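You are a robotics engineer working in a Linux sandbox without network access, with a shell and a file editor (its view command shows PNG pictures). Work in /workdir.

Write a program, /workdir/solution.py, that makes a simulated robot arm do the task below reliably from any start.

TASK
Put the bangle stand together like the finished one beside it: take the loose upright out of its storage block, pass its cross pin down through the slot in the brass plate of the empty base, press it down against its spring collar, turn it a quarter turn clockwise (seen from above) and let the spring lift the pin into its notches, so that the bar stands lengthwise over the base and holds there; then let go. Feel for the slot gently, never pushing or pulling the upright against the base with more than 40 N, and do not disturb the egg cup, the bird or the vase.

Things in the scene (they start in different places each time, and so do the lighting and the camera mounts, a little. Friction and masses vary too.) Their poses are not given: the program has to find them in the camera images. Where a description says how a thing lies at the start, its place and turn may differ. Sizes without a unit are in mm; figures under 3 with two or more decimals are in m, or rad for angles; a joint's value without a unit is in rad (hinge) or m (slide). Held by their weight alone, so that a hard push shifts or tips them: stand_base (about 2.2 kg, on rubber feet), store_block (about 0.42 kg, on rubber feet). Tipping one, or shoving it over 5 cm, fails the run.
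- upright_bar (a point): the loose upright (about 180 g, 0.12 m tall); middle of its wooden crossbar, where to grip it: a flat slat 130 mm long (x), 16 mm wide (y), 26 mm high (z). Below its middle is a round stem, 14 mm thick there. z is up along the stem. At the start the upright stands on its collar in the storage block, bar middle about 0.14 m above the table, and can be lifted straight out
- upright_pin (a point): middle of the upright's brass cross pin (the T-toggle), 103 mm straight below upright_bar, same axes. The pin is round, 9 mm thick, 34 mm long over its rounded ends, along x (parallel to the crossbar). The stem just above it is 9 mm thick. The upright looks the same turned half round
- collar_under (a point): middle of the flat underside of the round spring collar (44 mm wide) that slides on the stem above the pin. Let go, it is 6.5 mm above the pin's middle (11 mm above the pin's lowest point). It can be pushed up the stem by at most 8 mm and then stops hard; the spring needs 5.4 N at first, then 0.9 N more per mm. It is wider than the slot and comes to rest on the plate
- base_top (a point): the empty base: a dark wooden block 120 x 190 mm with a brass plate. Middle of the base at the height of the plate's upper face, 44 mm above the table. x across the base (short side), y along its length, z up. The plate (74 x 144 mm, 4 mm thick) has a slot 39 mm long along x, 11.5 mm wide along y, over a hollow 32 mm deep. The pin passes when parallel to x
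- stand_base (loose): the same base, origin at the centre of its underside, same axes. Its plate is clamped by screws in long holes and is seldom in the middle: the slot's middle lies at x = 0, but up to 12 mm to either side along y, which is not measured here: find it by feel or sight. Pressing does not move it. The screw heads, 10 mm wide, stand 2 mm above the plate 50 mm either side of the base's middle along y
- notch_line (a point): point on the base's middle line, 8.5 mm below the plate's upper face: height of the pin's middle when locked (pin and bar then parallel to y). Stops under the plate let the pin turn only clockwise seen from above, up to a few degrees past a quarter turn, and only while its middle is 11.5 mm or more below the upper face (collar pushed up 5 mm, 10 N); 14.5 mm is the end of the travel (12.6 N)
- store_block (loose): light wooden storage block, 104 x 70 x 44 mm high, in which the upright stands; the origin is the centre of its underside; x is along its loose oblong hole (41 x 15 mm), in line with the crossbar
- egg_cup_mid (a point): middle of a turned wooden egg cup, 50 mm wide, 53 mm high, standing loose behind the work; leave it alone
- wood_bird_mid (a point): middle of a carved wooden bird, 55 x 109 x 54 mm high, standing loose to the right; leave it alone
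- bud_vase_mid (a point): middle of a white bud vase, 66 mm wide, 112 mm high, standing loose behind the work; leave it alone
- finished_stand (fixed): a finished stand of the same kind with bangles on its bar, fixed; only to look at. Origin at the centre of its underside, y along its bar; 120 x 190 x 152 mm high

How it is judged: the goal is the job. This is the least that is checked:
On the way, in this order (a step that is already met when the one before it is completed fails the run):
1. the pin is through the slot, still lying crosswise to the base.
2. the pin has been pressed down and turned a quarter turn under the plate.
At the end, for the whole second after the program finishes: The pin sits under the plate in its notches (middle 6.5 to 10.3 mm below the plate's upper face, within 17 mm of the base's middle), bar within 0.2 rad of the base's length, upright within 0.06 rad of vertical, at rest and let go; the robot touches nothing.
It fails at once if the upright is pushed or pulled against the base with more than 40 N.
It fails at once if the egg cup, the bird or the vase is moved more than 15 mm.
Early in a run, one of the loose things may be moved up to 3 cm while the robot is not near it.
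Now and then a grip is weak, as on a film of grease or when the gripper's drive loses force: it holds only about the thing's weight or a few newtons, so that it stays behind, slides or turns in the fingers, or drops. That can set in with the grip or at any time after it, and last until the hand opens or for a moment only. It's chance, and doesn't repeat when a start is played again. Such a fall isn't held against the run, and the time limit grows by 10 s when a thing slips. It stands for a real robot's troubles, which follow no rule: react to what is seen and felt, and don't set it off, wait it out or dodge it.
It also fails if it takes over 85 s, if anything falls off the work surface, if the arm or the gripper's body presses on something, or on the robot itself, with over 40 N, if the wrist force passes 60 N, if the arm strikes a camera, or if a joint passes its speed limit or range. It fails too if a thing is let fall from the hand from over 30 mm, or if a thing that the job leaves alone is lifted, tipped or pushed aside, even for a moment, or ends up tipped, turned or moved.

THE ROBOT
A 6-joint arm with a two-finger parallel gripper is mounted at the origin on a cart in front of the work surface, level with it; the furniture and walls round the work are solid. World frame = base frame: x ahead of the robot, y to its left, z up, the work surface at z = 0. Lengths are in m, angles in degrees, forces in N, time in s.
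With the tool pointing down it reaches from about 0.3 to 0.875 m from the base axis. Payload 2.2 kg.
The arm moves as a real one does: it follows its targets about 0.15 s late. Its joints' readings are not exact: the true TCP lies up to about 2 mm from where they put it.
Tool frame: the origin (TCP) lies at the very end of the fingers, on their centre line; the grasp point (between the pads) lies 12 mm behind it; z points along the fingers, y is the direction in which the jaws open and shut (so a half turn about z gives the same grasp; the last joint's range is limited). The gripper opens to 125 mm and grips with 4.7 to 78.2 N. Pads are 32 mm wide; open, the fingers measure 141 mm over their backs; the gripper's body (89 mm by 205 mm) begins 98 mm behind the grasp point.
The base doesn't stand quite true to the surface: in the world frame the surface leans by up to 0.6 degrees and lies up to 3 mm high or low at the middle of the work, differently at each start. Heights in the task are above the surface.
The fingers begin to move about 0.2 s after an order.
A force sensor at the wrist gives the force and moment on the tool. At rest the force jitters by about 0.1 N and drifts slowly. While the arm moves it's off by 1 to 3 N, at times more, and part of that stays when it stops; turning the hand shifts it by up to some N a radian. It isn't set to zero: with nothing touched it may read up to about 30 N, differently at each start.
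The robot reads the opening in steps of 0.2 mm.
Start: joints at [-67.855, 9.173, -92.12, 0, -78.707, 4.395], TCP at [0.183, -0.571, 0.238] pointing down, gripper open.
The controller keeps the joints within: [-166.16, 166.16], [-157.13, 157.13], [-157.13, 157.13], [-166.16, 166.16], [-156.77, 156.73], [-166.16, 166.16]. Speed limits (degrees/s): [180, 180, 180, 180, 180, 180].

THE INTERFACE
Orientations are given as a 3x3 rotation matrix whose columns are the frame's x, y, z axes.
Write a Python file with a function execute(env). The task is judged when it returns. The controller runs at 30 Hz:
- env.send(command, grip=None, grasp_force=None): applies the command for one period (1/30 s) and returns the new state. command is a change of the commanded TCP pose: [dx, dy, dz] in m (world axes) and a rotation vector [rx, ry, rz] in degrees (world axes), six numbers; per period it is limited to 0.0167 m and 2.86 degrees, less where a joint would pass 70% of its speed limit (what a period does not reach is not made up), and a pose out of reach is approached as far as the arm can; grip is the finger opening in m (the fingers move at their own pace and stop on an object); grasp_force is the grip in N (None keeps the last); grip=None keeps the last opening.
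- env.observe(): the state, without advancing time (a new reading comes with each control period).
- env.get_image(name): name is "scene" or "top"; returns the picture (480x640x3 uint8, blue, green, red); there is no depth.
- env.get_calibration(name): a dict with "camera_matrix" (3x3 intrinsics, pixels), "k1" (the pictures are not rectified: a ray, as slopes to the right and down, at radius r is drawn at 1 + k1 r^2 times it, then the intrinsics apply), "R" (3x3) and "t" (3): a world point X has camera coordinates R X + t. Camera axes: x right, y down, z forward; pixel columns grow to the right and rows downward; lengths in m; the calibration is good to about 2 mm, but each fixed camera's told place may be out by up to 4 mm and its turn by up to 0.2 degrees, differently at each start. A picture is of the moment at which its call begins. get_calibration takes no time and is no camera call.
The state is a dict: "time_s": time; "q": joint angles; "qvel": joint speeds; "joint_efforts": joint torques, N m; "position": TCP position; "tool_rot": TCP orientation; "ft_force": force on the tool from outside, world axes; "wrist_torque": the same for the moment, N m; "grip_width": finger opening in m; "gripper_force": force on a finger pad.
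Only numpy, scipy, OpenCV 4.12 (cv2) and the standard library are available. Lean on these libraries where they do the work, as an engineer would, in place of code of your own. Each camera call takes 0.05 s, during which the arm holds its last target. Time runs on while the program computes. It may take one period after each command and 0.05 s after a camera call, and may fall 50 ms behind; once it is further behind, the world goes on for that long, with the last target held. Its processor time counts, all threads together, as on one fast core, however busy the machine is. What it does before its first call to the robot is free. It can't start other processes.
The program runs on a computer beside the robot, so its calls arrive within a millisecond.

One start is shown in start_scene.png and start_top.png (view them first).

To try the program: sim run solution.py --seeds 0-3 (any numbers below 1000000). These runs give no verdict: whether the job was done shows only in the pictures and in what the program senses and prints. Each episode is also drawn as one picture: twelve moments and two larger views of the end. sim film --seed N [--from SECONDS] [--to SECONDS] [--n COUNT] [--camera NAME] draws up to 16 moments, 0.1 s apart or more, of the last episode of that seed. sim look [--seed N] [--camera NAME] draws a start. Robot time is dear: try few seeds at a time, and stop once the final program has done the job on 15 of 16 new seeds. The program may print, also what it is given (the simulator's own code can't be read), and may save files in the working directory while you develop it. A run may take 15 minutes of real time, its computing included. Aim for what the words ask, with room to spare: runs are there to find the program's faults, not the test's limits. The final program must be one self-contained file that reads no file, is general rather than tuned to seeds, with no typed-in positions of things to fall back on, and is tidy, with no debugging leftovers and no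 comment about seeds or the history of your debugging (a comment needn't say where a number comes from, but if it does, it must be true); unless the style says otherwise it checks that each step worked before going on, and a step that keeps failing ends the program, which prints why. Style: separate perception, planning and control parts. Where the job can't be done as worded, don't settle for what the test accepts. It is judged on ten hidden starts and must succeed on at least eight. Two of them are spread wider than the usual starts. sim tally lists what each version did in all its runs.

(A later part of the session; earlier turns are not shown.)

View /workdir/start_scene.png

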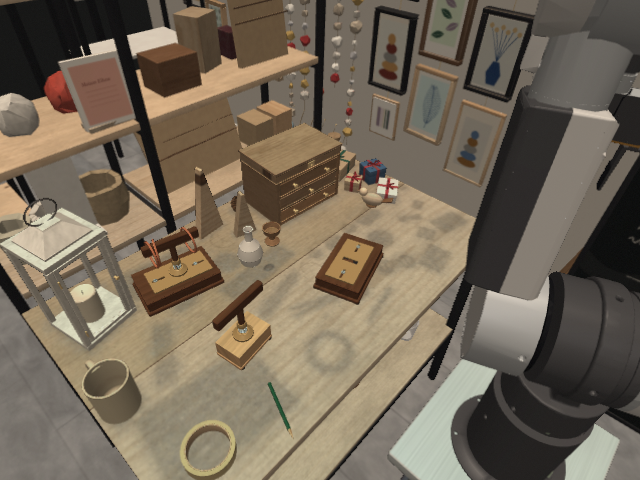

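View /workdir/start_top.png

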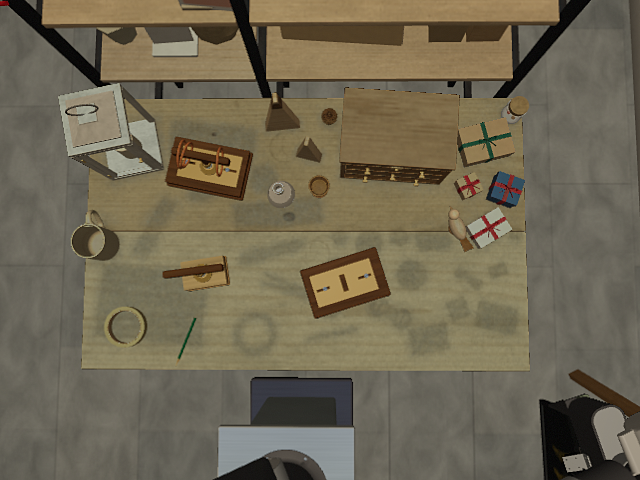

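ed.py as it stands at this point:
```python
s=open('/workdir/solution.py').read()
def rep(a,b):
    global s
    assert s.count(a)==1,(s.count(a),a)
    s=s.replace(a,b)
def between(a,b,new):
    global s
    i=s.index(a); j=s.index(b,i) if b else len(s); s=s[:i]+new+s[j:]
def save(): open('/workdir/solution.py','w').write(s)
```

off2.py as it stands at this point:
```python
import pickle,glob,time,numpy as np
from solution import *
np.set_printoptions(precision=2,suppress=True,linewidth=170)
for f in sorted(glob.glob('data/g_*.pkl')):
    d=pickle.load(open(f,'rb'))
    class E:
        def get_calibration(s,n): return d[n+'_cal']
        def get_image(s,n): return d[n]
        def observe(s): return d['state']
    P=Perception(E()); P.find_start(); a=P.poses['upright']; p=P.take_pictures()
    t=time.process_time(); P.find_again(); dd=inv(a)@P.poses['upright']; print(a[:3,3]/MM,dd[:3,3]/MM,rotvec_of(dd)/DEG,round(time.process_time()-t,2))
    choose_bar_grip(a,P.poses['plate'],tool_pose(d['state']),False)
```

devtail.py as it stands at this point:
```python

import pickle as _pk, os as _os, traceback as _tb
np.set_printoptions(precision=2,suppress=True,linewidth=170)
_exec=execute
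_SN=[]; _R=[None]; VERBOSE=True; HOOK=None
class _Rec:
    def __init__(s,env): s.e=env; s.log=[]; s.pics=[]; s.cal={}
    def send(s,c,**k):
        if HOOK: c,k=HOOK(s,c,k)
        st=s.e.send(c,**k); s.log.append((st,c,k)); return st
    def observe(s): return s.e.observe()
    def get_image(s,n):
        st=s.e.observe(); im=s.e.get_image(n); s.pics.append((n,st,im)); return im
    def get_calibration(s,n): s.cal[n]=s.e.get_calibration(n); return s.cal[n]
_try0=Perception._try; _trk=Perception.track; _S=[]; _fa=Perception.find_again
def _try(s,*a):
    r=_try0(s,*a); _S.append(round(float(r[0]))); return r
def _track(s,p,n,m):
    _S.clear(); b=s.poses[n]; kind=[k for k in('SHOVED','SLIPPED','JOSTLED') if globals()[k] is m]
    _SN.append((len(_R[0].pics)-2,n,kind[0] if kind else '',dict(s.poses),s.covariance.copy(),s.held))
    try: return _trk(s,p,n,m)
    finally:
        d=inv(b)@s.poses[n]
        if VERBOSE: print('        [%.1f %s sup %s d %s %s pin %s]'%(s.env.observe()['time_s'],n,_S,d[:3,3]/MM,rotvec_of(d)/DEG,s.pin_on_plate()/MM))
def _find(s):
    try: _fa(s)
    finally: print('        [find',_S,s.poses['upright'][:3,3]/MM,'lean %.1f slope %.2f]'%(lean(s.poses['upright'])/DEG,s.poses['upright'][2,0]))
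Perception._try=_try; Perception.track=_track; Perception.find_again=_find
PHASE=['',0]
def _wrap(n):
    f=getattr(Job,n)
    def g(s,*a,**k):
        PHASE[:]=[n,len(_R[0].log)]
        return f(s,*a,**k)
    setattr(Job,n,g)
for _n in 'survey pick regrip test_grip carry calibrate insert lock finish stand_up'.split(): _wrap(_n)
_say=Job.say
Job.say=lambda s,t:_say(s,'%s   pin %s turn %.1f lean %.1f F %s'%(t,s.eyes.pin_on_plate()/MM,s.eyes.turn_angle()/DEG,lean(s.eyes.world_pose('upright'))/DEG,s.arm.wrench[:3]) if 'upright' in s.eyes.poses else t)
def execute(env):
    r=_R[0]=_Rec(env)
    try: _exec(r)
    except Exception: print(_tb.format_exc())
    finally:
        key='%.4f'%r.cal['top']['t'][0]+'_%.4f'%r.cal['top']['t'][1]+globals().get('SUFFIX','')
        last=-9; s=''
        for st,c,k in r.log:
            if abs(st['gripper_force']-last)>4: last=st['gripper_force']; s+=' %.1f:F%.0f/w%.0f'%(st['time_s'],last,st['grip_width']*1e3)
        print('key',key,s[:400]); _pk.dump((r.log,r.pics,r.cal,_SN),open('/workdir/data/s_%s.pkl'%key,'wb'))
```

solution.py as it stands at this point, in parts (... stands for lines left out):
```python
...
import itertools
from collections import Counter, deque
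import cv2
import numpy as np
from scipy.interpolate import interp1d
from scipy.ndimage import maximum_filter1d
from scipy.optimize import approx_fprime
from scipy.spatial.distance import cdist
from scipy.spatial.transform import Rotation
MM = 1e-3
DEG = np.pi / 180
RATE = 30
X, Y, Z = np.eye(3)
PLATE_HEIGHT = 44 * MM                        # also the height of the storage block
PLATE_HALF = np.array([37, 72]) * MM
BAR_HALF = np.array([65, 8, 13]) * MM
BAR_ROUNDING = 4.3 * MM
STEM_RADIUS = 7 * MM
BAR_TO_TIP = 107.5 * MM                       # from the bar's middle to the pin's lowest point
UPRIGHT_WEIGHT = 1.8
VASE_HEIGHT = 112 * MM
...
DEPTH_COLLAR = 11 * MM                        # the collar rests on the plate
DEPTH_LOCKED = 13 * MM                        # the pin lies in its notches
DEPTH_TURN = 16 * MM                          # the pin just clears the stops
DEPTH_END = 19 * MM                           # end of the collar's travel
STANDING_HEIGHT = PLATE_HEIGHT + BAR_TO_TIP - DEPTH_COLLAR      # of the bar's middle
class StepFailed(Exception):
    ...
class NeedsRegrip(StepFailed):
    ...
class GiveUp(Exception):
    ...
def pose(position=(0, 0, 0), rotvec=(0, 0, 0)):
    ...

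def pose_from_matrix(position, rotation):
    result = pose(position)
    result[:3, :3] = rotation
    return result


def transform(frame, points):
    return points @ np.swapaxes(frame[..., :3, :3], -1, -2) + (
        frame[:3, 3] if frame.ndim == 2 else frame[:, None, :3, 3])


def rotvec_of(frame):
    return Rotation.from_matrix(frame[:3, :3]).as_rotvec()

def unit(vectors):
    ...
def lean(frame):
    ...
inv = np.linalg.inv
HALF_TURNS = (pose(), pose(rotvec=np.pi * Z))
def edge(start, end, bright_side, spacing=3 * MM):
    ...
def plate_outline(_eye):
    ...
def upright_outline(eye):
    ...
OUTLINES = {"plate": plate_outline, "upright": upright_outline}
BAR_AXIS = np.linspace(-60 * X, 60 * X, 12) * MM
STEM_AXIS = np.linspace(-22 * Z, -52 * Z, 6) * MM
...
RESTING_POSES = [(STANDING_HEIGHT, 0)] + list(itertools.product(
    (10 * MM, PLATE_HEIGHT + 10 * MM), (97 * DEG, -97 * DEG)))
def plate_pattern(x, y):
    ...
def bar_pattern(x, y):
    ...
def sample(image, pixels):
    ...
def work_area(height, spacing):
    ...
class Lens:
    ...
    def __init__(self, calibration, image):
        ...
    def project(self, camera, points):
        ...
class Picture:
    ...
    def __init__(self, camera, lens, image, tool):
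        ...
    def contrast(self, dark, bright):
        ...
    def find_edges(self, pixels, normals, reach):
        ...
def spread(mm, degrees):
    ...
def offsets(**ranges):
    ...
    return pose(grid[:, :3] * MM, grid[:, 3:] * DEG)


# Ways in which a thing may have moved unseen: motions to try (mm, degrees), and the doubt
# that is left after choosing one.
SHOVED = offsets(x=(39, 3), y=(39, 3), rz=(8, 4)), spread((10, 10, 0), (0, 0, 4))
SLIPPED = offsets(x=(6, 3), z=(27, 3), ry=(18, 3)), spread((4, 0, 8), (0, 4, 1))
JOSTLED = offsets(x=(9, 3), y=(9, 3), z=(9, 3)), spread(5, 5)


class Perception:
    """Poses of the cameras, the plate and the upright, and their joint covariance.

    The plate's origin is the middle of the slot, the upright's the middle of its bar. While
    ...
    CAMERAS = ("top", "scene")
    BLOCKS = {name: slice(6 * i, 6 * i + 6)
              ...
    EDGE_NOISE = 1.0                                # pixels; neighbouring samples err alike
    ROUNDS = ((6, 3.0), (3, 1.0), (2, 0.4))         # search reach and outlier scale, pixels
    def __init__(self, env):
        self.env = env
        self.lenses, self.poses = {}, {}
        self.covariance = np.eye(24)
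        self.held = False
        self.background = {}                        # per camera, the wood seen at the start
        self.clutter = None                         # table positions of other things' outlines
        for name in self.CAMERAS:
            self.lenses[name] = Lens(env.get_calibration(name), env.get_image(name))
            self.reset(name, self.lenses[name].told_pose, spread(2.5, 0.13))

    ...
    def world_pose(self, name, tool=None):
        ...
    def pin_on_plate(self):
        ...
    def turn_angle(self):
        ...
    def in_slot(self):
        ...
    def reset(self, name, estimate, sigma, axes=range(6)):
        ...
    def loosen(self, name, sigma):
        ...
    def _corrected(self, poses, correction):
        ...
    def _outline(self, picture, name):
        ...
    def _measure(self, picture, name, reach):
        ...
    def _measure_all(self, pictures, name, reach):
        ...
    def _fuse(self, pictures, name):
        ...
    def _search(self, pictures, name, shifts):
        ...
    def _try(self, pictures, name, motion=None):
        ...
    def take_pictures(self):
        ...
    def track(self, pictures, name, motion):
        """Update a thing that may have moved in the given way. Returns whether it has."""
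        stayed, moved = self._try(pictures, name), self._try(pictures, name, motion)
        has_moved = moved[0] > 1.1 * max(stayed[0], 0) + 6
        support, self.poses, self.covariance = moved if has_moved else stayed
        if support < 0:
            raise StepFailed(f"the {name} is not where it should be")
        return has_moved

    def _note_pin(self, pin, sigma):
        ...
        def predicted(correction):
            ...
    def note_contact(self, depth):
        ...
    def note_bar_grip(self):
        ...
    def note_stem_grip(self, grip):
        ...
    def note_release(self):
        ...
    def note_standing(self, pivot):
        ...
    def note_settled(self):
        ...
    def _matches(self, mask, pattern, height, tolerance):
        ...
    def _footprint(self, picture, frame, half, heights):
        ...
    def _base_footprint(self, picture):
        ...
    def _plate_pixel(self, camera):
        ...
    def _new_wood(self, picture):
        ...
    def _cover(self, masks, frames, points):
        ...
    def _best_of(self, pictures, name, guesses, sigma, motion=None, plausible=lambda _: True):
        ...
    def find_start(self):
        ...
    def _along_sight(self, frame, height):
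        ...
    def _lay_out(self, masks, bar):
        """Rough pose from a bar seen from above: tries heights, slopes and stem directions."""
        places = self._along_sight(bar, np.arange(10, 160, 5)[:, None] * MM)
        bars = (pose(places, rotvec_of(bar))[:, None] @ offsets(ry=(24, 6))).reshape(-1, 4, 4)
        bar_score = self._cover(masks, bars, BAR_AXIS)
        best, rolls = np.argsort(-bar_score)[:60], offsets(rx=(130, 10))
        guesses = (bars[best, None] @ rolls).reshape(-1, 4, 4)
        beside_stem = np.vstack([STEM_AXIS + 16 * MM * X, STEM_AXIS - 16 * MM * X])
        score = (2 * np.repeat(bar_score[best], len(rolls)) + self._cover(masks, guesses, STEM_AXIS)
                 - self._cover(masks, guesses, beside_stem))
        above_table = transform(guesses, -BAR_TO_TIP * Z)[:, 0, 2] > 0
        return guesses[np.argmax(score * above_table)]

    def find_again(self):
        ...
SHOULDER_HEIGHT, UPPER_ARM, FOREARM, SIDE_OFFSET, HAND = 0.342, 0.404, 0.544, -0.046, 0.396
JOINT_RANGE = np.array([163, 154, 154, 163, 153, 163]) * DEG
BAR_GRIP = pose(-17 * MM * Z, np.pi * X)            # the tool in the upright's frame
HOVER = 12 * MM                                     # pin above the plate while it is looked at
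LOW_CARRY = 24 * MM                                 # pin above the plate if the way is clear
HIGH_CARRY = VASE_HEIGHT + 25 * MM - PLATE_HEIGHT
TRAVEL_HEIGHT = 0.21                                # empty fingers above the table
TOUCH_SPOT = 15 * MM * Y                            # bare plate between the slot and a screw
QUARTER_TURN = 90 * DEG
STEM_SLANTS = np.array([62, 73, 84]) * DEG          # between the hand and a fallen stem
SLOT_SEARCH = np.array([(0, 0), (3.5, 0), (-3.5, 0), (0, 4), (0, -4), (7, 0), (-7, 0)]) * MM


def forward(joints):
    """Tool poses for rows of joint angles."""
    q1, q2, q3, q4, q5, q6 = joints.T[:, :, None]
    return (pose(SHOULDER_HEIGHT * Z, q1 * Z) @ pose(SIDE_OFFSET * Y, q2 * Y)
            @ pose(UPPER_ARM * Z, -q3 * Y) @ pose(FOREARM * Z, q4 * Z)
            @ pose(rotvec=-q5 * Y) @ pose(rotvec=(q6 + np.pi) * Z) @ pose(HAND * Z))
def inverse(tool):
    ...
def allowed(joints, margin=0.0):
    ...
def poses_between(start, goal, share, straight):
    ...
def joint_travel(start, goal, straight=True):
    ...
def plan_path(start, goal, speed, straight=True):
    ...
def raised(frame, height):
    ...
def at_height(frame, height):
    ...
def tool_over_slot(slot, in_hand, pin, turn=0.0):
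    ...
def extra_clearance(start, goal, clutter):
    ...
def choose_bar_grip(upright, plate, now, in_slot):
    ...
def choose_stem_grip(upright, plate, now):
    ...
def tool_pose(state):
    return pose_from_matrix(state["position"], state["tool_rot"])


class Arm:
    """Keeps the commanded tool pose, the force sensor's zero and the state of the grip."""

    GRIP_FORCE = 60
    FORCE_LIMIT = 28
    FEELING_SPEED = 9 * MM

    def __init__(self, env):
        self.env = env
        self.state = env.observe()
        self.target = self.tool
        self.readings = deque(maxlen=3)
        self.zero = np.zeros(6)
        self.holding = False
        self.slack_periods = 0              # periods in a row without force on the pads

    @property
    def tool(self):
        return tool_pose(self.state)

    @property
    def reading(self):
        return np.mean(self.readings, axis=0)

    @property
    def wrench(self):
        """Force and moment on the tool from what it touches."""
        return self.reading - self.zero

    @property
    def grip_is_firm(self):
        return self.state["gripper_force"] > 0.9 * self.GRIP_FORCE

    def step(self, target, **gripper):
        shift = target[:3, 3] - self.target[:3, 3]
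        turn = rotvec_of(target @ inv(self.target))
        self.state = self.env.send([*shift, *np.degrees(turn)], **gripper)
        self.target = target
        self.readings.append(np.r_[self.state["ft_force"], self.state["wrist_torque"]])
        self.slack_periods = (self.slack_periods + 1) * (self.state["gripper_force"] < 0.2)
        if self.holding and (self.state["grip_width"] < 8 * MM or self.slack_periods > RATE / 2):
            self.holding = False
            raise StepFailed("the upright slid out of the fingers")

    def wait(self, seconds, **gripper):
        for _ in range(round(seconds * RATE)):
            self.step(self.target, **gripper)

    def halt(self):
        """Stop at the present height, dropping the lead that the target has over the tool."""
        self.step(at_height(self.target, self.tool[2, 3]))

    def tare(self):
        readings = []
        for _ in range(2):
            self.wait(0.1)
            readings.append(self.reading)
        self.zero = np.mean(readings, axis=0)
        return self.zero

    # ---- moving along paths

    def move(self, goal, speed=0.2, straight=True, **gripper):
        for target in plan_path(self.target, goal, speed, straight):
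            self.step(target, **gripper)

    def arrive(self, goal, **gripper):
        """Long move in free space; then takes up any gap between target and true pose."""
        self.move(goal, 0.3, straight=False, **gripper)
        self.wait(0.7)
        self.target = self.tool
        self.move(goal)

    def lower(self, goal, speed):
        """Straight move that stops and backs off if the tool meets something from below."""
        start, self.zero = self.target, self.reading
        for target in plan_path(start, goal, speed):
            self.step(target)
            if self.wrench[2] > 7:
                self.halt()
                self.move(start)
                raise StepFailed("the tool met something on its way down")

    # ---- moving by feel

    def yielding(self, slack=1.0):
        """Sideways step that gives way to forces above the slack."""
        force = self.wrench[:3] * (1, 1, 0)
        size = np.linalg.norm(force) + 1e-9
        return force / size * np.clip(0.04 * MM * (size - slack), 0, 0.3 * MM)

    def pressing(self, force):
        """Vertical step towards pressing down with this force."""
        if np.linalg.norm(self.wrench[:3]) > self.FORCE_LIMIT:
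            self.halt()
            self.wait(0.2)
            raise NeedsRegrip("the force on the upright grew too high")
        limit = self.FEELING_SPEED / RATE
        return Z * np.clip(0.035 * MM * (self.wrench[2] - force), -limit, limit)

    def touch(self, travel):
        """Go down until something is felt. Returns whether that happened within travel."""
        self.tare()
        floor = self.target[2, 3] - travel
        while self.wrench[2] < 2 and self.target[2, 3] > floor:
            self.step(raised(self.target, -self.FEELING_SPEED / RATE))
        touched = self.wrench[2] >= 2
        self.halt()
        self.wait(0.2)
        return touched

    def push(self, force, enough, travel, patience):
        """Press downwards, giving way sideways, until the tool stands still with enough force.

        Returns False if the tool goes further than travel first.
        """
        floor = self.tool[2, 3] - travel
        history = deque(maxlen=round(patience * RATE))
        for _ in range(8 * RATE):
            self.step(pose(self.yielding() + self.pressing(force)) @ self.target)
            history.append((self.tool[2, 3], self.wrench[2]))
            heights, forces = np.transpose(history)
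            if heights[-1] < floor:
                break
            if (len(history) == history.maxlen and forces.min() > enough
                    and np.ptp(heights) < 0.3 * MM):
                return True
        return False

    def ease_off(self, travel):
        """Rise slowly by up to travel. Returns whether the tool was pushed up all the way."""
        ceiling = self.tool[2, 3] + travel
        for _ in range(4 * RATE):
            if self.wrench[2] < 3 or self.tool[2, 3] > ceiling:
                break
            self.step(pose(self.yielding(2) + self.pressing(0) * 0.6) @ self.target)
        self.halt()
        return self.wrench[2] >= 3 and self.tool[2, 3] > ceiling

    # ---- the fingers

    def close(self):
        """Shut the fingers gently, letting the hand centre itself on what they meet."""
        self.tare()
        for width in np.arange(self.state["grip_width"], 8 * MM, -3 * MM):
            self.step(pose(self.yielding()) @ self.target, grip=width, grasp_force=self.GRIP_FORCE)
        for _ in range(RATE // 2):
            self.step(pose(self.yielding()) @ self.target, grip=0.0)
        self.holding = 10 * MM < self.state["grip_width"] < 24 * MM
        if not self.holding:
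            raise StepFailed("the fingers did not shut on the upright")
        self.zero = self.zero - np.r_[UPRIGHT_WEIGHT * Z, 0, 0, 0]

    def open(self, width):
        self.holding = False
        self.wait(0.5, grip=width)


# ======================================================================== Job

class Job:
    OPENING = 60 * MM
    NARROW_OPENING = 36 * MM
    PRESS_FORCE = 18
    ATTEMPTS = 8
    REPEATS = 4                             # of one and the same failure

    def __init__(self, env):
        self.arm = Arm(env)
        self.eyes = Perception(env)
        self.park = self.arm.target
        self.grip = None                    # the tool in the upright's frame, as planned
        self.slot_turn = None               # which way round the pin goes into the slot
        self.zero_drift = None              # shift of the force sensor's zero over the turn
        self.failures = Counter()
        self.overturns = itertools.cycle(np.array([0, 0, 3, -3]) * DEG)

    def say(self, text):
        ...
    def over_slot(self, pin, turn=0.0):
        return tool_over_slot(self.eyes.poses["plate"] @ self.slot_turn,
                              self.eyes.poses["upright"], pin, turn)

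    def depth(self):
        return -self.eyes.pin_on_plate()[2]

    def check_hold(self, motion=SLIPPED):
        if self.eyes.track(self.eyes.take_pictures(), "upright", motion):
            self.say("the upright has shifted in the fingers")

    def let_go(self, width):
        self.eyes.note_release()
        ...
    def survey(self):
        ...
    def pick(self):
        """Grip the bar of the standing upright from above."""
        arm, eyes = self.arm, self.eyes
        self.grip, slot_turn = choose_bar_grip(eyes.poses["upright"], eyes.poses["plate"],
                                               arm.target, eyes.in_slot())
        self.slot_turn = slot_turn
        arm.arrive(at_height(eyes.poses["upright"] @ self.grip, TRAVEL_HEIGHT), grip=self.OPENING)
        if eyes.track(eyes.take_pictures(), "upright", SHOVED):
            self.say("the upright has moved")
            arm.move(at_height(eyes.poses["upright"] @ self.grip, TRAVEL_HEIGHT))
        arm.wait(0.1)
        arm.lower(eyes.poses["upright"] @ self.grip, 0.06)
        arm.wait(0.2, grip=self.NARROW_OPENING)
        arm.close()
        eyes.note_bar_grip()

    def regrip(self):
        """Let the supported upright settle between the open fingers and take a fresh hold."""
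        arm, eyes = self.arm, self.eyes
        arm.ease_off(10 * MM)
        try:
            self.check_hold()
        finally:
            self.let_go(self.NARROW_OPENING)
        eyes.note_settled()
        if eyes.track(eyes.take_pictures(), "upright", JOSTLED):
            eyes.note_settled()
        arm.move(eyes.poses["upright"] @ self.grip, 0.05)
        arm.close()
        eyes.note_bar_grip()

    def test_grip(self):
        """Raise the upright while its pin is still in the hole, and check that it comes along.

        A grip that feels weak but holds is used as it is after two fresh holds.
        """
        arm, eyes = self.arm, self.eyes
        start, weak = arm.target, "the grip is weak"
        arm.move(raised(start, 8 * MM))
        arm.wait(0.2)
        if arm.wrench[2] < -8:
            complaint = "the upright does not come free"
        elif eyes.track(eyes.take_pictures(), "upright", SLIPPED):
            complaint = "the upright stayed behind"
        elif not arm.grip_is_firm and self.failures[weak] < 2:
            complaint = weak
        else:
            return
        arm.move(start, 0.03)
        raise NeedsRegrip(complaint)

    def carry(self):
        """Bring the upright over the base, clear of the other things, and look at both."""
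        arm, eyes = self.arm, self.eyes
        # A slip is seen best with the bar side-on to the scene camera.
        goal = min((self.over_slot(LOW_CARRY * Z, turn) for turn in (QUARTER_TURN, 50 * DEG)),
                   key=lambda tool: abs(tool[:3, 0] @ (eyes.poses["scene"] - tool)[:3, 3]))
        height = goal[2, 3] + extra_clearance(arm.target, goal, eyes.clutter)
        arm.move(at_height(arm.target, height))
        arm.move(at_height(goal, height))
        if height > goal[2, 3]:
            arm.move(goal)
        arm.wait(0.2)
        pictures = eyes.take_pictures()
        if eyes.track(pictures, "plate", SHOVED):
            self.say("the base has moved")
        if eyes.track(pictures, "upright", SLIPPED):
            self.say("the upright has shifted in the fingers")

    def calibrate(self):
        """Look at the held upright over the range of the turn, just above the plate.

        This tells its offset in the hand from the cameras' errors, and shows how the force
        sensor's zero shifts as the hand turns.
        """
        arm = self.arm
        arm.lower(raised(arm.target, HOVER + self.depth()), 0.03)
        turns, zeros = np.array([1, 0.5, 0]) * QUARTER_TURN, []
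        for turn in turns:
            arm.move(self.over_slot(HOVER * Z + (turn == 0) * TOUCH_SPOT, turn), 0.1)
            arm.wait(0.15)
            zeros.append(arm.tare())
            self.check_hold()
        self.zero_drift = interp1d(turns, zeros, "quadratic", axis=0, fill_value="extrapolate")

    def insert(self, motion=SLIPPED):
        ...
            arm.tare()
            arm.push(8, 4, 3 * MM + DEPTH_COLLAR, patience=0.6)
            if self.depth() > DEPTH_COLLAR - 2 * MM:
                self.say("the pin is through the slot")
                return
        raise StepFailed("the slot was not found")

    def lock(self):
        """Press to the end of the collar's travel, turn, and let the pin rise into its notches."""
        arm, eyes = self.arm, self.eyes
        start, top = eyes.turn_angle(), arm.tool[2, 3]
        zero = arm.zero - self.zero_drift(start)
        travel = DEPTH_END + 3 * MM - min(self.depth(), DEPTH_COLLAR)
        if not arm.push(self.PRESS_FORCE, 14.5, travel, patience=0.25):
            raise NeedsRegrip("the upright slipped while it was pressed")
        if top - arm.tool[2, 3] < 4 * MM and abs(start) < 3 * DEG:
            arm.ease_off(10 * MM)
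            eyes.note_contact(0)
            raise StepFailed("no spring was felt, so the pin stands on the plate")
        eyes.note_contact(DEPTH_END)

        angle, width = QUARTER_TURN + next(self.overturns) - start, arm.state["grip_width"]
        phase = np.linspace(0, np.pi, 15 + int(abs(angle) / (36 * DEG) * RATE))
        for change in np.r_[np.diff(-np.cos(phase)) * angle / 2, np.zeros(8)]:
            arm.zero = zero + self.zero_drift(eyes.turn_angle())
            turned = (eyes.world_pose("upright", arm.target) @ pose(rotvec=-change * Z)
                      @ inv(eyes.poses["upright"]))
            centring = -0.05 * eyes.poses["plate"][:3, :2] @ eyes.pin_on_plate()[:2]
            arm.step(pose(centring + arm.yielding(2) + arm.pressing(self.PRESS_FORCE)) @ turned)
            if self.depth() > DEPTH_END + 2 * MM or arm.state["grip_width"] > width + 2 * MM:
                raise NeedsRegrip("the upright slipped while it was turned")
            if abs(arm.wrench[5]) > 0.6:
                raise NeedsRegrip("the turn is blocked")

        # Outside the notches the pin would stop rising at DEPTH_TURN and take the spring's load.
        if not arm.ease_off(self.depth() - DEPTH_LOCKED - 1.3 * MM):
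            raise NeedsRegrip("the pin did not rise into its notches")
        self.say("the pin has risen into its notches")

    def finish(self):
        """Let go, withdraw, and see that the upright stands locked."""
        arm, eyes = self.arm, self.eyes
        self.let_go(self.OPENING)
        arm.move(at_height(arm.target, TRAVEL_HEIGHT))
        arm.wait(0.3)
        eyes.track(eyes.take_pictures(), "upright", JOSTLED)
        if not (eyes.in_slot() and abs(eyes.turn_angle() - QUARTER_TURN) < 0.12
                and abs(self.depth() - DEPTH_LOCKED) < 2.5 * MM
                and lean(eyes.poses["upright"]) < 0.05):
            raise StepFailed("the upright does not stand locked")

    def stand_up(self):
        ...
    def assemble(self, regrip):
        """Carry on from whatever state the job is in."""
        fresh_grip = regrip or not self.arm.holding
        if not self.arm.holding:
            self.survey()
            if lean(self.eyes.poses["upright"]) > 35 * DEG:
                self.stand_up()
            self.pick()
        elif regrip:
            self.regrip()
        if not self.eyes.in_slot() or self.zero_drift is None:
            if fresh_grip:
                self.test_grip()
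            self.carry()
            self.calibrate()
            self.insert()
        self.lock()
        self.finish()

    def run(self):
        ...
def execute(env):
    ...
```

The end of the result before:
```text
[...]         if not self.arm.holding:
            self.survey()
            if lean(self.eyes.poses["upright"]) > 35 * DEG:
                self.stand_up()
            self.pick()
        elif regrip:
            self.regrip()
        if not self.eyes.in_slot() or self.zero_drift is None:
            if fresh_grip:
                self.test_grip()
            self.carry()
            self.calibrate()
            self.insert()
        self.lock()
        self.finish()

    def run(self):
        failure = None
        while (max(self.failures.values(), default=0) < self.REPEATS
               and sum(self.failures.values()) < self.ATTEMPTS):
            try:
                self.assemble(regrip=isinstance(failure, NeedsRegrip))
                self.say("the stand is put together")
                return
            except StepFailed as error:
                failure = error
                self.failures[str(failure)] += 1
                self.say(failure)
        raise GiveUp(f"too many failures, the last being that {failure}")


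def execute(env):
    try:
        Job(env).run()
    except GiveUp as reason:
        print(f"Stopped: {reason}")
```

```bash
cd /workdir; python3 - <<'E'
from ed import *
rep('''        above_table = transform(guesses, -BAR_TO_TIP * Z)[:, 0, 2] > 0
''','''        above_table = guesses[:, 2, 3] - BAR_TO_TIP * guesses[:, 2, 2] > 0
''')
rep('''def transform(frame, points):
''','''def transform(frame, points):
    """Points given in a frame, in its parent; rows of points may go with a stack of frames."""
''')
rep('''JOSTLED = offsets''','''SAGGED = SLIPPED[0][SLIPPED[0][:, 2, 3] <= 0], SLIPPED[1]       # hanging, it can only sink
JOSTLED = offsets''')
rep('''        has_moved = moved[0] > 1.1 * max(stayed[0], 0) + 6
''','''        has_moved = moved[0] > max(25, 1.1 * stayed[0] + 8)
''')
rep("if support < 0:","if support < -20:")
rep("    def check_hold(self, motion=SLIPPED):","    def check_hold(self, motion):")
rep('''        try:
            self.check_hold()
''','''        try:
            self.check_hold(SLIPPED)
''')
rep('''            self.check_hold()
        self.zero''','''            self.check_hold(SAGGED)
        self.zero''')
rep('''        if eyes.track(pictures, "upright", SLIPPED):''','''        if eyes.track(pictures, "upright", SAGGED):''')
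rep('''        self.grip, slot_turn = choose_bar_grip(eyes.poses["upright"], eyes.poses["plate"],
                                               arm.target, eyes.in_slot())
        self.slot_turn = slot_turn
''','''        self.grip, self.slot_turn = choose_bar_grip(eyes.poses["upright"], eyes.poses["plate"],
                                                    arm.target, eyes.in_slot())
''')
between('    def test_grip','    def carry','''    def test_grip(self):
        """Raise the upright while its pin is still in the hole, and check that it comes along.

        A grip that still seems weak after two fresh holds is given a try as it is.
        """
        arm, eyes = self.arm, self.eyes
        start = arm.target
        arm.move(raised(start, 8 * MM))
        arm.wait(0.2)
        stuck = arm.wrench[2] < -8
        weak = eyes.track(eyes.take_pictures(), "upright", SAGGED) or not arm.grip_is_firm
        if stuck or (weak and self.failures[self.WEAK_GRIP] < 2):
            arm.move(start, 0.03)
            raise NeedsRegrip("the upright does not come free" if stuck else self.WEAK_GRIP)

''')
rep('''        self.overturns = itertools.cycle(np.array([0, 0, 3, -3]) * DEG)
''','')
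rep('''one and the same failure
''','''one and the same failure
    WEAK_GRIP = "the grip is weak"
    MISSED_NOTCHES = "the pin did not rise into its notches"
''')
rep('''raise NeedsRegrip("the pin did not rise into its notches")''','''raise NeedsRegrip(self.MISSED_NOTCHES)''')
between('    def lock(self)','    def finish','''    def press(self):
        """Press the upright down to the end of the collar's travel."""
        arm, eyes = self.arm, self.eyes
        top = arm.tool[2, 3]
        travel = DEPTH_END + 3 * MM - min(self.depth(), DEPTH_COLLAR)
        if not arm.push(self.PRESS_FORCE, 14.5, travel, patience=0.25):
            raise NeedsRegrip("the upright slipped while it was pressed")
        if top - arm.tool[2, 3] < 4 * MM and abs(eyes.turn_angle()) < 3 * DEG:
            arm.ease_off(10 * MM)
            eyes.note_contact(0)
            raise StepFailed("no spring was felt, so the pin stands on the plate")
        eyes.note_contact(DEPTH_END)

    def turn(self):
        """Turn the pressed upright about its stem, then let the pin rise into its notches."""
        arm, eyes = self.arm, self.eyes
        start, width = eyes.turn_angle(), arm.state["grip_width"]
        zero = arm.zero - self.zero_drift(start)
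        angle = NOTCH_SEARCH[self.failures[self.MISSED_NOTCHES]] - start
        phase = np.linspace(0, np.pi, 15 + int(abs(angle) / (36 * DEG) * RATE))
        for change in np.r_[np.diff(-np.cos(phase)) * angle / 2, np.zeros(8)]:
            arm.zero = zero + self.zero_drift(eyes.turn_angle())
            turned = (eyes.world_pose("upright", arm.target) @ pose(rotvec=-change * Z)
                      @ inv(eyes.poses["upright"]))
            centring = -0.05 * eyes.poses["plate"][:3, :2] @ eyes.pin_on_plate()[:2]
            arm.step(pose(centring + arm.yielding(2) + arm.pressing(self.PRESS_FORCE)) @ turned)
            if self.depth() > DEPTH_END + 2 * MM or arm.state["grip_width"] > width + 2 * MM:
                raise NeedsRegrip("the upright slipped while it was turned")
            if abs(arm.wrench[5]) > 0.6:
                raise NeedsRegrip("the turn is blocked")

        # Outside the notches the pin would stop rising at DEPTH_TURN and take the spring's load.
        if not arm.ease_off(self.depth() - DEPTH_LOCKED - 1.3 * MM):
            raise NeedsRegrip(self.MISSED_NOTCHES)
        self.say("the pin has risen into its notches")

''')
rep('''        self.lock()
''','''        self.press()
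        self.turn()
''')
rep('''(7, 0), (-7, 0)]) * MM
''','''(7, 0), (-7, 0)]) * MM
NOTCH_SEARCH = QUARTER_TURN + np.array([0, 0, 3, -3]) * DEG
''')
rep("# table positions of other things' outlines","# where other things stand, as (x, y) rows")
save()
E
sed -i "s/insert lock finish/insert press turn finish/; s/('SHOVED','SLIPPED','JOSTLED')/('SHOVED','SLIPPED','SAGGED','JOSTLED')/" devtail.py
sed -n 338,815p solution.py; python3 off4.py | cut -c1-170; python3 off2.py
```

```text

    def _fuse(self, pictures, name):
        """Iterated, outlier-proof update from one thing's edges. Returns how many fit."""
        prior_poses, prior = self.poses, inv(self.covariance)
        correction = np.zeros(24)
        for reach, scale in self.ROUNDS:
            misfit, jacobian, weight = self._measure_all(pictures, name, reach)
            misfit = misfit + jacobian @ correction
            for _ in range(6):
                trust = weight.clip(0) / (1 + ((misfit - jacobian @ correction) / scale) ** 2)
                weighted = jacobian.T * trust / self.EDGE_NOISE ** 2
                information = prior + weighted @ jacobian
                correction = np.linalg.solve(information, weighted @ misfit)
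            self.poses = self._corrected(prior_poses, correction)
        self.covariance = inv(information)
        misfit, _, weight = self._measure_all(pictures, name, 2)
        return weight[(np.abs(misfit) < 0.7) | (weight < 0)].sum()

    def _search(self, pictures, name, shifts):
        """Move the estimate by whichever of the shifts fits the pictures best."""
        score = -0.05 * np.linalg.norm(shifts - pose(), axis=(1, 2))
        for picture in pictures:
            camera, *outline = self._outline(picture, name)
            points, along, outward = (part[::2] for part in outline)
            dark, bright = (picture.lens.project(camera, transform(shifts, points + gap * outward))
                            for gap in (-3 * MM, 3 * MM))
            end_on = unit(camera[:3, 3]) @ shifts[:, :3, :3] @ along.T
            fit = (picture.contrast(dark, bright) / 0.25).clip(0, 1) - sample(picture.bare, dark)
            score += (fit * np.sqrt(1 - end_on ** 2)).sum(axis=1)
        self.poses = {**self.poses, name: self.poses[name] @ shifts[np.argmax(score)]}

    def _try(self, pictures, name, motion=None):
        """Outcome of an update, supposing a motion or none: (support, poses, covariance)."""
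        before = self.poses, self.covariance.copy()
        if motion is not None:
            self._search(pictures, name, motion[0])
            self.loosen(name, motion[1])
        outcome = self._fuse(pictures, name), self.poses, self.covariance
        self.poses, self.covariance = before
        return outcome

    def take_pictures(self):
        pictures = []
        for name in self.CAMERAS:
            tool = tool_pose(self.env.observe())
            pictures.append(Picture(name, self.lenses[name], self.env.get_image(name), tool))
        return pictures

    def track(self, pictures, name, motion):
        """Update a thing that may have moved in the given way. Returns whether it has."""
        stayed, moved = self._try(pictures, name), self._try(pictures, name, motion)
        has_moved = moved[0] > max(25, 1.1 * stayed[0] + 8)
        support, self.poses, self.covariance = moved if has_moved else stayed
        if support < -20:
            raise StepFailed(f"the {name} is not where it should be")
        return has_moved

    def _note_pin(self, pin, sigma):
        """Update from knowing, to within sigma along each axis, where pin_on_plate is."""
        poses = self.poses

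        def predicted(correction):
            self.poses = self._corrected(poses, correction)
            return self.pin_on_plate()

        jacobian = approx_fprime(np.zeros(24), predicted, 1e-6)
        link = self.covariance @ jacobian.T
        gain = link @ inv(jacobian @ link + np.diag(np.square(sigma)))
        self.poses = self._corrected(poses, gain @ (pin - predicted(np.zeros(24))))
        self.covariance = self.covariance - gain @ link.T

    def note_contact(self, depth):
        """A touch has shown the pin to be at this depth; a big surprise means a slip."""
        pin = self.pin_on_plate()
        surprise = abs(pin[2] + depth)
        if surprise > 3 * MM:
            self.loosen("upright", np.r_[surprise * Z, 0, 0, 0])
        self._note_pin(np.r_[pin[:2], -depth], (1, 1, 0.3 * MM))

    def note_bar_grip(self):
        """The jaws have shut on the bar, which centres it and lines it up with them."""
        in_hand = inv(tool_pose(self.env.observe())) @ self.poses["upright"]
        squared, _ = Rotation.align_vectors([np.sign(in_hand[1, 1]) * Y], [in_hand[:3, 1]])
        in_hand = pose_from_matrix(in_hand[:3, 3] * (1, 0, 1),
                                   squared.as_matrix() @ in_hand[:3, :3])
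        self.reset("upright", in_hand, spread((1.5, 0.4, 1), (0.2, 0.7, 0.3)), axes=(1, 3, 5))
        self.held = True

    def note_stem_grip(self, grip):
        """The jaws have shut on the stem, with the tool at about grip in the upright's frame."""
        self.reset("upright", inv(grip), spread((1, 4, 4), (3, 1, 4)))
        self.held = True

    def note_release(self):
        if self.held:
            self.poses, self.held = {**self.poses, "upright": self.world_pose("upright")}, False
            self.loosen("upright", spread(1, 0.5))

    def note_standing(self, pivot):
        """The free upright stands straight; pivot is its point that is known best."""
        upright = self.poses["upright"]
        straighten, _ = Rotation.align_vectors([upright[2, :3]], [Z])
        self.reset("upright", upright @ pose(pivot, straighten.as_rotvec()) @ pose(-pivot),
                   spread(0, (0.4, 0.4, 0)), axes=(3, 4))

    def note_settled(self):
        """The upright, just let go, stands straight; in the slot, that also fixes its place."""
        self.note_standing(-BAR_TO_TIP * Z)
        if self.in_slot():
            depth = np.clip(-self.pin_on_plate()[2], DEPTH_COLLAR, DEPTH_TURN)
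            self.loosen("upright", spread((3, 3, 10), 0))
            self._note_pin(-depth * Z, np.array([0.8, 0.8, 2]) * MM)

    # ---- finding things afresh

    def _matches(self, mask, pattern, height, tolerance):
        """Poses at which a pattern fits the top camera's mask best, or within tolerance of it."""
        spacing = 3 * MM
        grid = work_area(height, spacing)
        plan = sample(mask, self.lenses["top"].project(self.poses["top"], grid))
        x, y = np.mgrid[-32:33, -32:33] * spacing
        found = []
        for heading in np.arange(0, 180, 4) * DEG:
            cos, sin = np.cos(heading), np.sin(heading)
            inside, outside = pattern(cos * x + sin * y, cos * y - sin * x)
            kernel = (inside / inside.sum() - outside / outside.sum()).astype(np.float32)
            _, score, _, (column, row) = cv2.minMaxLoc(
                cv2.filter2D(plan, -1, kernel, borderType=cv2.BORDER_CONSTANT))
            found.append((score, pose(grid[row, column], heading * Z)))
        scores, places = zip(*found)
        scores = np.array(scores)
        peaks = (scores == maximum_filter1d(scores, 5, mode="wrap")) & (
            scores > scores.max() - tolerance)
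        return [places[i] for i in np.argsort(-scores) if peaks[i]][:4]

    def _footprint(self, picture, frame, half, heights):
        """Image mask of a box centred on a frame."""
        corners = np.array(list(itertools.product((-half[0], half[0]), (-half[1], half[1]),
                                                  heights)))
        pixels = picture.lens.project(self.poses[picture.camera], transform(frame, corners))
        return cv2.fillConvexPoly(np.zeros_like(picture.wood),
                                  cv2.convexHull(pixels.round().astype(np.int32)), 1)

    def _base_footprint(self, picture):
        return self._footprint(picture, self.poses["plate"], (70 * MM, 116 * MM),
                               (0, -PLATE_HEIGHT))

    def _plate_pixel(self, camera):
        return self.lenses[camera].project(self.poses[camera], self.poses["plate"][:3, 3])

    def _new_wood(self, picture):
        """Dark wood that belongs neither to the base nor to the other things on the table."""
        others, base, plate_pixel = self.background[picture.camera]
        shift = self._plate_pixel(picture.camera) - plate_pixel
        base = cv2.warpAffine(base, np.c_[np.eye(2), shift], base.shape[::-1])
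        return picture.wood * (1 - cv2.dilate(np.maximum(others, base), np.ones((3, 3))))

    def _cover(self, masks, frames, points):
        """For each frame, the mean over both cameras' masks at points given in that frame."""
        return np.mean([sample(mask, self.lenses[camera].project(
            self.poses[camera], transform(frames, points))).mean(axis=1)
            for camera, mask in zip(self.CAMERAS, masks)], axis=0)

    def _best_of(self, pictures, name, guesses, sigma, motion=None, plausible=lambda _: True):
        """Adopt the guess that both cameras support best."""
        outcomes = []
        for guess in guesses:
            self.reset(name, guess, sigma)
            support, poses, covariance = self._try(pictures, name, motion)
            if support > 60 and plausible(poses[name]):
                outcomes.append((support, poses, covariance))
        if not outcomes:
            raise StepFailed(f"the {name} was not found")
        _, self.poses, self.covariance = max(outcomes, key=lambda outcome: outcome[0])

    def find_start(self):
        """Find the empty base and the upright in its block, and note what else there is."""
        pictures = self.take_pictures()
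        top, on_table = pictures[0], spread((20, 20, 3), (0.3, 0.3, 5))
        self._best_of(pictures, "plate",
                      self._matches(top.wood, plate_pattern, PLATE_HEIGHT, 0.2), on_table)
        bars = self._matches(top.wood * (1 - 0.6 * self._base_footprint(top)), bar_pattern,
                             STANDING_HEIGHT, 0.1)
        self._best_of(pictures, "upright", bars, on_table)

        upright = self.poses["upright"]
        for picture in pictures:
            base = self._base_footprint(picture)
            wood = picture.wood * (1 - self._footprint(picture, upright, BAR_HALF + 6 * MM,
                                                       (20 * MM, -60 * MM)))
            self.background[picture.camera] = (wood * (1 - base), wood * base,
                                               self._plate_pixel(picture.camera))

        # Things show sharp outlines; the table has only stains and thin lines.
        sharp = cv2.morphologyEx(cv2.medianBlur(top.brightness, 5), cv2.MORPH_GRADIENT,
                                 np.ones((3, 3))) > 0.15
        block = self._footprint(top, upright, (75 * MM, 50 * MM), (15 * MM, -STANDING_HEIGHT))
        sharp = cv2.blur(sharp * (1 - block) * (1 - self._base_footprint(top)), (11, 11))
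        grid = work_area(VASE_HEIGHT * 0.7, 3 * MM)
        density = sample(sharp, top.lens.project(self.poses["top"], grid))
        self.clutter = grid[density > 0.33][:, :2]

    def _along_sight(self, frame, height):
        """The point at this height on the top camera's line of sight through a frame."""
        eye = self.poses["top"][:3, 3]
        return eye + (frame[:3, 3] - eye) * (eye[2] - height) / (eye[2] - frame[2, 3])

    def _lay_out(self, masks, bar):
        """Rough pose from a bar seen from above: tries heights, slopes and stem directions."""
        places = self._along_sight(bar, np.arange(10, 160, 5)[:, None] * MM)
        bars = (pose(places, rotvec_of(bar))[:, None] @ offsets(ry=(24, 6))).reshape(-1, 4, 4)
        bar_score = self._cover(masks, bars, BAR_AXIS)
        best, rolls = np.argsort(-bar_score)[:60], offsets(rx=(130, 10))
        guesses = (bars[best, None] @ rolls).reshape(-1, 4, 4)
        beside_stem = np.vstack([STEM_AXIS + 16 * MM * X, STEM_AXIS - 16 * MM * X])
        score = (2 * np.repeat(bar_score[best], len(rolls)) + self._cover(masks, guesses, STEM_AXIS)
                 - self._cover(masks, guesses, beside_stem))
        above_table = guesses[:, 2, 3] - BAR_TO_TIP * guesses[:, 2, 2] > 0
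        return guesses[np.argmax(score * above_table)]

    def find_again(self):
        """Find the upright wherever it now stands or lies."""
        pictures = self.take_pictures()
        self.track(pictures, "plate", SHOVED)
        new_wood = [self._new_wood(picture) for picture in pictures]
        masks = [0.4 * picture.wood + 0.6 * new for picture, new in zip(pictures, new_wood)]
        bars = self._matches(masks[0], bar_pattern, 70 * MM, 0.25)
        masks = [cv2.GaussianBlur(mask, (0, 0), 2) for mask in masks]
        guesses = [self._lay_out(masks, bar) for bar in bars]
        for height, roll in RESTING_POSES:
            guesses.append(pose(self._along_sight(bars[0], height), rotvec_of(bars[0]))
                           @ pose(rotvec=roll * X))
        self._best_of(pictures, "upright", guesses, spread(8, 8), JOSTLED, lambda found: (
            self._cover(new_wood, found[None], np.vstack([BAR_AXIS, STEM_AXIS]))[0] > 0.15))
        if lean(self.poses["upright"]) < 4 * DEG:
            self.note_standing(0 * Z)


# ======================================================================== Planning

# The arm's dimensions, fitted to its own joint and TCP readings.
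SHOULDER_HEIGHT, UPPER_ARM, FOREARM, SIDE_OFFSET, HAND = 0.342, 0.404, 0.544, -0.046, 0.396
JOINT_RANGE = np.array([163, 154, 154, 163, 153, 163]) * DEG

BAR_GRIP = pose(-17 * MM * Z, np.pi * X)            # the tool in the upright's frame
HOVER = 12 * MM                                     # pin above the plate while it is looked at
LOW_CARRY = 24 * MM                                 # pin above the plate if the way is clear
HIGH_CARRY = VASE_HEIGHT + 25 * MM - PLATE_HEIGHT
TRAVEL_HEIGHT = 0.21                                # empty fingers above the table
TOUCH_SPOT = 15 * MM * Y                            # bare plate between the slot and a screw
QUARTER_TURN = 90 * DEG
STEM_SLANTS = np.array([62, 73, 84]) * DEG          # between the hand and a fallen stem
SLOT_SEARCH = np.array([(0, 0), (3.5, 0), (-3.5, 0), (0, 4), (0, -4), (7, 0), (-7, 0)]) * MM
NOTCH_SEARCH = QUARTER_TURN + np.array([0, 0, 3, -3]) * DEG


def forward(joints):
    """Tool poses for rows of joint angles."""
    q1, q2, q3, q4, q5, q6 = joints.T[:, :, None]
    return (pose(SHOULDER_HEIGHT * Z, q1 * Z) @ pose(SIDE_OFFSET * Y, q2 * Y)
            @ pose(UPPER_ARM * Z, -q3 * Y) @ pose(FOREARM * Z, q4 * Z)
            @ pose(rotvec=-q5 * Y) @ pose(rotvec=(q6 + np.pi) * Z) @ pose(HAND * Z))


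def inverse(tool):
    """Joint angles for a tool pose, elbow up and wrist unflipped as at the start."""
    x, y, z = transform(tool, -HAND * Z) - SHOULDER_HEIGHT * Z
    out = np.sqrt(max(x * x + y * y - SIDE_OFFSET ** 2, 1e-6))
    q1 = np.arctan2(y, x) - np.arctan2(SIDE_OFFSET, out)
    bend = np.arccos(np.clip((out ** 2 + z ** 2 - UPPER_ARM ** 2 - FOREARM ** 2)
                             / (2 * UPPER_ARM * FOREARM), -1, 1))
    q2 = np.arctan2(out, z) - np.arctan2(FOREARM * np.sin(bend),
                                         UPPER_ARM + FOREARM * np.cos(bend))
    forearm = Rotation.from_euler("ZY", [q1, q2 + bend])
    q4, q5, q6 = (forearm.inv() * Rotation.from_matrix((tool @ HALF_TURNS[1])[:3, :3])
                  ).as_euler("ZYZ")
    return np.array([q1, q2, -bend, q4, -q5, q6])


def allowed(joints, margin=0.0):
    """Whether rows of joint angles are in range and clear of singularities."""
    joints = np.asarray(joints)
    return ((np.abs(joints) < JOINT_RANGE - margin).all()
            and (joints[:, [2, 4]] < -8 * DEG - margin).all())


def poses_between(start, goal, share, straight):
    """Poses on the way: turning as the joints would, on a line or an arc round the robot."""
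    share = share[:, None]
    first, last = inverse(start), inverse(goal)
    path = forward(first + share * (last - first))
    path[:, :3, 3] = start[:3, 3] + share * (goal[:3, 3] - start[:3, 3])
    if not straight:
        first, last = (np.log(complex(*frame[:2, 3])) for frame in (start, goal))
        arc = np.exp(first + share * (last - first))
        path[:, :2, 3] = np.c_[arc.real, arc.imag]
    return path


def joint_travel(start, goal, straight=True):
    """How far the fastest joint would go at its top rate; infinite if the way is barred."""
    sketch = poses_between(start, goal, np.linspace(0, 1, 11), straight)
    joints = np.array([inverse(tool) for tool in sketch])
    return 10 * np.abs(np.diff(joints, axis=0)).max() if allowed(joints) else np.inf


def plan_path(start, goal, speed, straight=True):
    """Tool poses, one per period, starting and stopping smoothly."""
    travel = joint_travel(start, goal, straight)
    if travel == np.inf:
        raise GiveUp("a move is out of the arm's range")
    sketch = poses_between(start, goal, np.linspace(0, 1, 11), straight)
    steps = inv(sketch[:-1]) @ sketch[1:]
    length = 10 * np.linalg.norm(steps[:, :3, 3], axis=1).max()
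    angle = 10 * Rotation.from_matrix(steps[:, :3, :3]).magnitude().max()
    duration = max(0.3, length / speed, np.sqrt(length / (0.8 * speed)),
                   angle / (50 * DEG), travel / (65 * DEG))
    phase = np.linspace(0, np.pi, int(duration * RATE) + 2)[1:]
    return poses_between(start, goal, (1 - np.cos(phase)) / 2, straight)


def raised(frame, height):
    return pose(height * Z) @ frame


def at_height(frame, height):
    return raised(frame, height - frame[2, 3])


def tool_over_slot(slot, in_hand, pin, turn=0.0):
    """Tool pose that puts the pin's lowest point at pin (slot frame), turned clockwise."""
    return slot @ pose(pin + BAR_TO_TIP * Z, -turn * Z) @ inv(in_hand)


def extra_clearance(start, goal, clutter):
    """How much higher than usual to carry: not at all, unless something stands near the way."""
    way = np.linspace(start[:2, 3], goal[:2, 3], 50)
    blocked = (cdist(way, clutter) < 60 * MM).any()
    return blocked * (HIGH_CARRY - LOW_CARRY)


def choose_bar_grip(upright, plate, now, in_slot):
    """Of the grips and slot directions that differ by half turns, the pair that moves least."""
    options = []
    for grip_turn, slot_turn in itertools.product(HALF_TURNS, repeat=2):
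        grip = grip_turn @ BAR_GRIP
        stops = [upright @ grip] + [tool_over_slot(plate @ slot_turn, inv(grip), 0 * Z, turn)
                                    for turn in (QUARTER_TURN, 0)]
        joints = np.array([inverse(tool) for tool in stops])
        gripping, locked, inserting = joints[:, 5]
        same_side = abs(gripping - (locked + inserting) / 2) < QUARTER_TURN
        if allowed(joints, 6 * DEG) and locked > inserting and (same_side or not in_slot):
            options.append((abs(gripping - locked) + 0.3 * abs(gripping - inverse(now)[5]),
                            grip, slot_turn))
    if not options:
        raise GiveUp("the upright or the base is out of reach")
    return min(options, key=lambda option: option[0])[1:]


def choose_stem_grip(upright, plate, now):
    """Grip on the stem of a lying upright, and slot direction, with which it can be stood up.

    The hand leans over the bar when it grips, so that it still points somewhat downwards once
    the stem is vertical. It should then lean towards the robot, away from the other things.
    """
    if abs(upright[2, 0]) > 0.5 or lean(upright) > 135 * DEG:
        raise GiveUp("the upright lies in a way that it cannot be picked up")
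    options = []
    for slant, jaws, slot_turn in itertools.product(STEM_SLANTS, (X, -X), HALF_TURNS):
        pointing = -np.cos(slant) * Z - np.sin(slant) * np.sign(upright[2, 1]) * Y
        grip = pose_from_matrix(-37 * MM * Z + 6 * MM * pointing,
                                np.c_[np.cross(jaws, pointing), jaws, pointing])
        stops = [upright @ grip, tool_over_slot(plate @ slot_turn, inv(grip), 0 * Z)]
        above = [at_height(tool, TRAVEL_HEIGHT) for tool in stops]
        if (lean(upright) - slant < 40 * DEG
                and allowed([inverse(tool) for tool in stops + above], 4 * DEG)):
            travel = joint_travel(now, above[0], straight=False) + joint_travel(*above)
            options.append((travel + 8 * slant - 6 * stops[1][0, 2], grip, slot_turn))
    if not any(np.isfinite(option[0]) for option in options):
        raise GiveUp("the fallen upright is out of reach")
    return min(options, key=lambda option: option[0])[1:]


# ======================================================================== Control

def tool_pose(state):
    return pose_from_matrix(state["position"], state["tool_rot"])


class Arm:
    """Keeps the commanded tool pose, the force sensor's zero and the state of the grip."""

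    GRIP_FORCE = 60
    FORCE_LIMIT = 28
    FEELING_SPEED = 9 * MM

    def __init__(self, env):
        self.env = env
        self.state = env.observe()
        self.target = self.tool
        self.readings = deque(maxlen=3)
        self.zero = np.zeros(6)
        self.holding = False
        self.slack_periods = 0              # periods in a row without force on the pads

    @property
    def tool(self):
        return tool_pose(self.state)

    @property
    def reading(self):
        return np.mean(self.readings, axis=0)

    @property
    def wrench(self):
        """Force and moment on the tool from what it touches."""
        return self.reading - self.zero

    @property
    def grip_is_firm(self):
        return self.state["gripper_force"] > 0.9 * self.GRIP_FORCE

    def step(self, target, **gripper):
        shift = target[:3, 3] - self.target[:3, 3]
        turn = rotvec_of(target @ inv(self.target))
        self.state = self.env.send([*shift, *np.degrees(turn)], **gripper)
        self.target = target
        self.readings.append(np.r_[self.state["ft_force"], self.state["wrist_torque"]])
        self.slack_periods = (self.slack_periods + 1) * (self.state["gripper_force"] < 0.2)
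        if self.holding and (self.state["grip_width"] < 8 * MM or self.slack_periods > RATE / 2):
            self.holding = False
            raise StepFailed("the upright slid out of the fingers")

    def wait(self, seconds, **gripper):
        for _ in range(round(seconds * RATE)):
            self.step(self.target, **gripper)

    def halt(self):
        """Stop at the present height, dropping the lead that the target has over the tool."""
        self.step(at_height(self.target, self.tool[2, 3]))

    def tare(self):
        readings = []
        for _ in range(2):
            self.wait(0.1)
            readings.append(self.reading)
        self.zero = np.mean(readings, axis=0)
        return self.zero

    # ---- moving along paths

    def move(self, goal, speed=0.2, straight=True, **gripper):
        for target in plan_path(self.target, goal, speed, straight):
            self.step(target, **gripper)

    def arrive(self, goal, **gripper):
        """Long move in free space; then takes up any gap between target and true pose."""
        self.move(goal, 0.3, straight=False, **gripper)
        self.wait(0.7)
        self.target = self.tool
        self.move(goal)

    def lower(self, goal, speed):
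        """Straight move that stops and backs off if the tool meets something from below."""
        start, self.zero = self.target, self.reading
        for target in plan_path(start, goal, speed):
            self.step(target)
            if self.wrench[2] > 7:
                self.halt()
                self.move(start)
                raise StepFailed("the tool met something on its way down")

    # ---- moving by feel

    def yielding(self, slack=1.0):
        """Sideways step that gives way to forces above the slack."""
        force = self.wrench[:3] * (1, 1, 0)
        size = np.linalg.norm(force) + 1e-9
data/s_-0.0663_0.5636_drop2.pkl the upright was not found [-65, 231, -41, -34, -138, -166, -124, -83]
data/s_-0.0673_0.5878_drop2.pkl [-91, 251, 256, 39, 114, 256, -22, 256] [378.05 119.63  10.16] lean 97 slope 0.00 0.8s [  40.  -14. -146.  -32.  -41.   84.] [  50.   50. 
data/s_-0.0673_0.5878_drop3.pkl [-85, 247, 184, -91, 184, 6, 184, 52] [534.07  28.45  35.12] lean 82 slope 0.39 0.8s [ -7.  28. -99.  22. -75. -14.] [ 49.  42. -87. -46. 
data/s_-0.0711_0.5569_drop3.pkl [-35, 256, 253, 20, 121, 253, -22, 45] [450.26   9.17  11.18] lean 98 slope 0.00 0.8s [  33.    6. -133.  -46.  -54.  -53.] [ -14.   17. -
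data/s_-0.0741_0.5720_drop2.pkl [-108, 257, 254, 7, 127, 254, -15, 43] [478.58 -91.39   9.28] lean 98 slope 0.00 0.8s [  17.    2. -138.  -57.  -42.  115.] [ -25.   10. -
data/s_-0.0741_0.5720_drop3.pkl [-107, 257, 234, -27, 115, 234, 115, 235] [432.57 -40.6   29.5 ] lean 86 slope 0.32 0.8s [  -4.  -17. -146.    1.  -28.   54.] [ -29.   22
data/s_-0.0756_0.5728_drop.pkl [-83, 239, 230, -3, 231, 148, 134, 39] [ 394.57 -104.78   11.13] lean 97 slope -0.01 0.6s [ -31.   16. -120.   32.  -67.   41.] [  25.    8
data/s_-0.0806_0.5623_drop3.pkl [-130, 254, 240, -70, 239, 115, 239, 55] [601.92 -30.87  35.46] lean 82 slope -0.41 0.6s [  17.   14. -118.  -42.  -48.  -20.] [ 53.  40. 
data/s_-0.0815_0.5804_drop.pkl [-17, 253, 230, -117, 118, 230, 117, 43] [ 365.28 -432.46   11.86] lean 97 slope 0.00 0.6s [-60.  37. -90.  26. -79.  38.] [  54.   48.  -7
data/s_-0.0881_0.5868_drop2.pkl [-215, 256, 255, -4, 120, 255, -23, 191] [519.24  38.74   8.71] lean 98 slope -0.00 0.7s [  31.   20. -116.  -40.  -61.  -51.] [ -11.   15
data/s_-0.0907_0.5703_drop2.pkl [-132, 231, 240, 71, 120, 241, 118, 225] [364.02  42.62  16.95] lean 119 slope 0.01 0.7s the fallen upright is out of reach
data/s_-0.1026_0.5586_drop.pkl the upright was not found [-79, 246, 77, 4, -16, -56, 85, 69, 70, 31]
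[537.84  68.27 141.71] [0.15 0.18 0.49] [-0.03  0.05  0.14] 0.62
[ 623.02 -102.63  141.11] [0.4  0.33 0.92] [ 0.    0.   -0.03] 0.62
[566.27 248.7  141.2 ] [-0.12 -0.05  0.02] [ 0.03 -0.01 -0.11] 0.63
[ 547.   -218.24  140.73] [-0.05  0.21  0.26] [0.01 0.04 0.09] 0.62
[518.86 150.29 143.8 ] [-0.14  0.21  0.29] [0.   0.09 0.21] 0.61
[ 447.69 -169.7   143.48] [0.37 0.35 0.58] [-0.03 -0.05 -0.01] 0.64
[ 446.6  -116.12  141.48] [-0.1   0.15  0.39] [0.05 0.03 0.02] 0.69
[560.76 -99.56 141.65] [ 0.32 -0.06  0.67] [ 0.01  0.   -0.  ] 0.73
```

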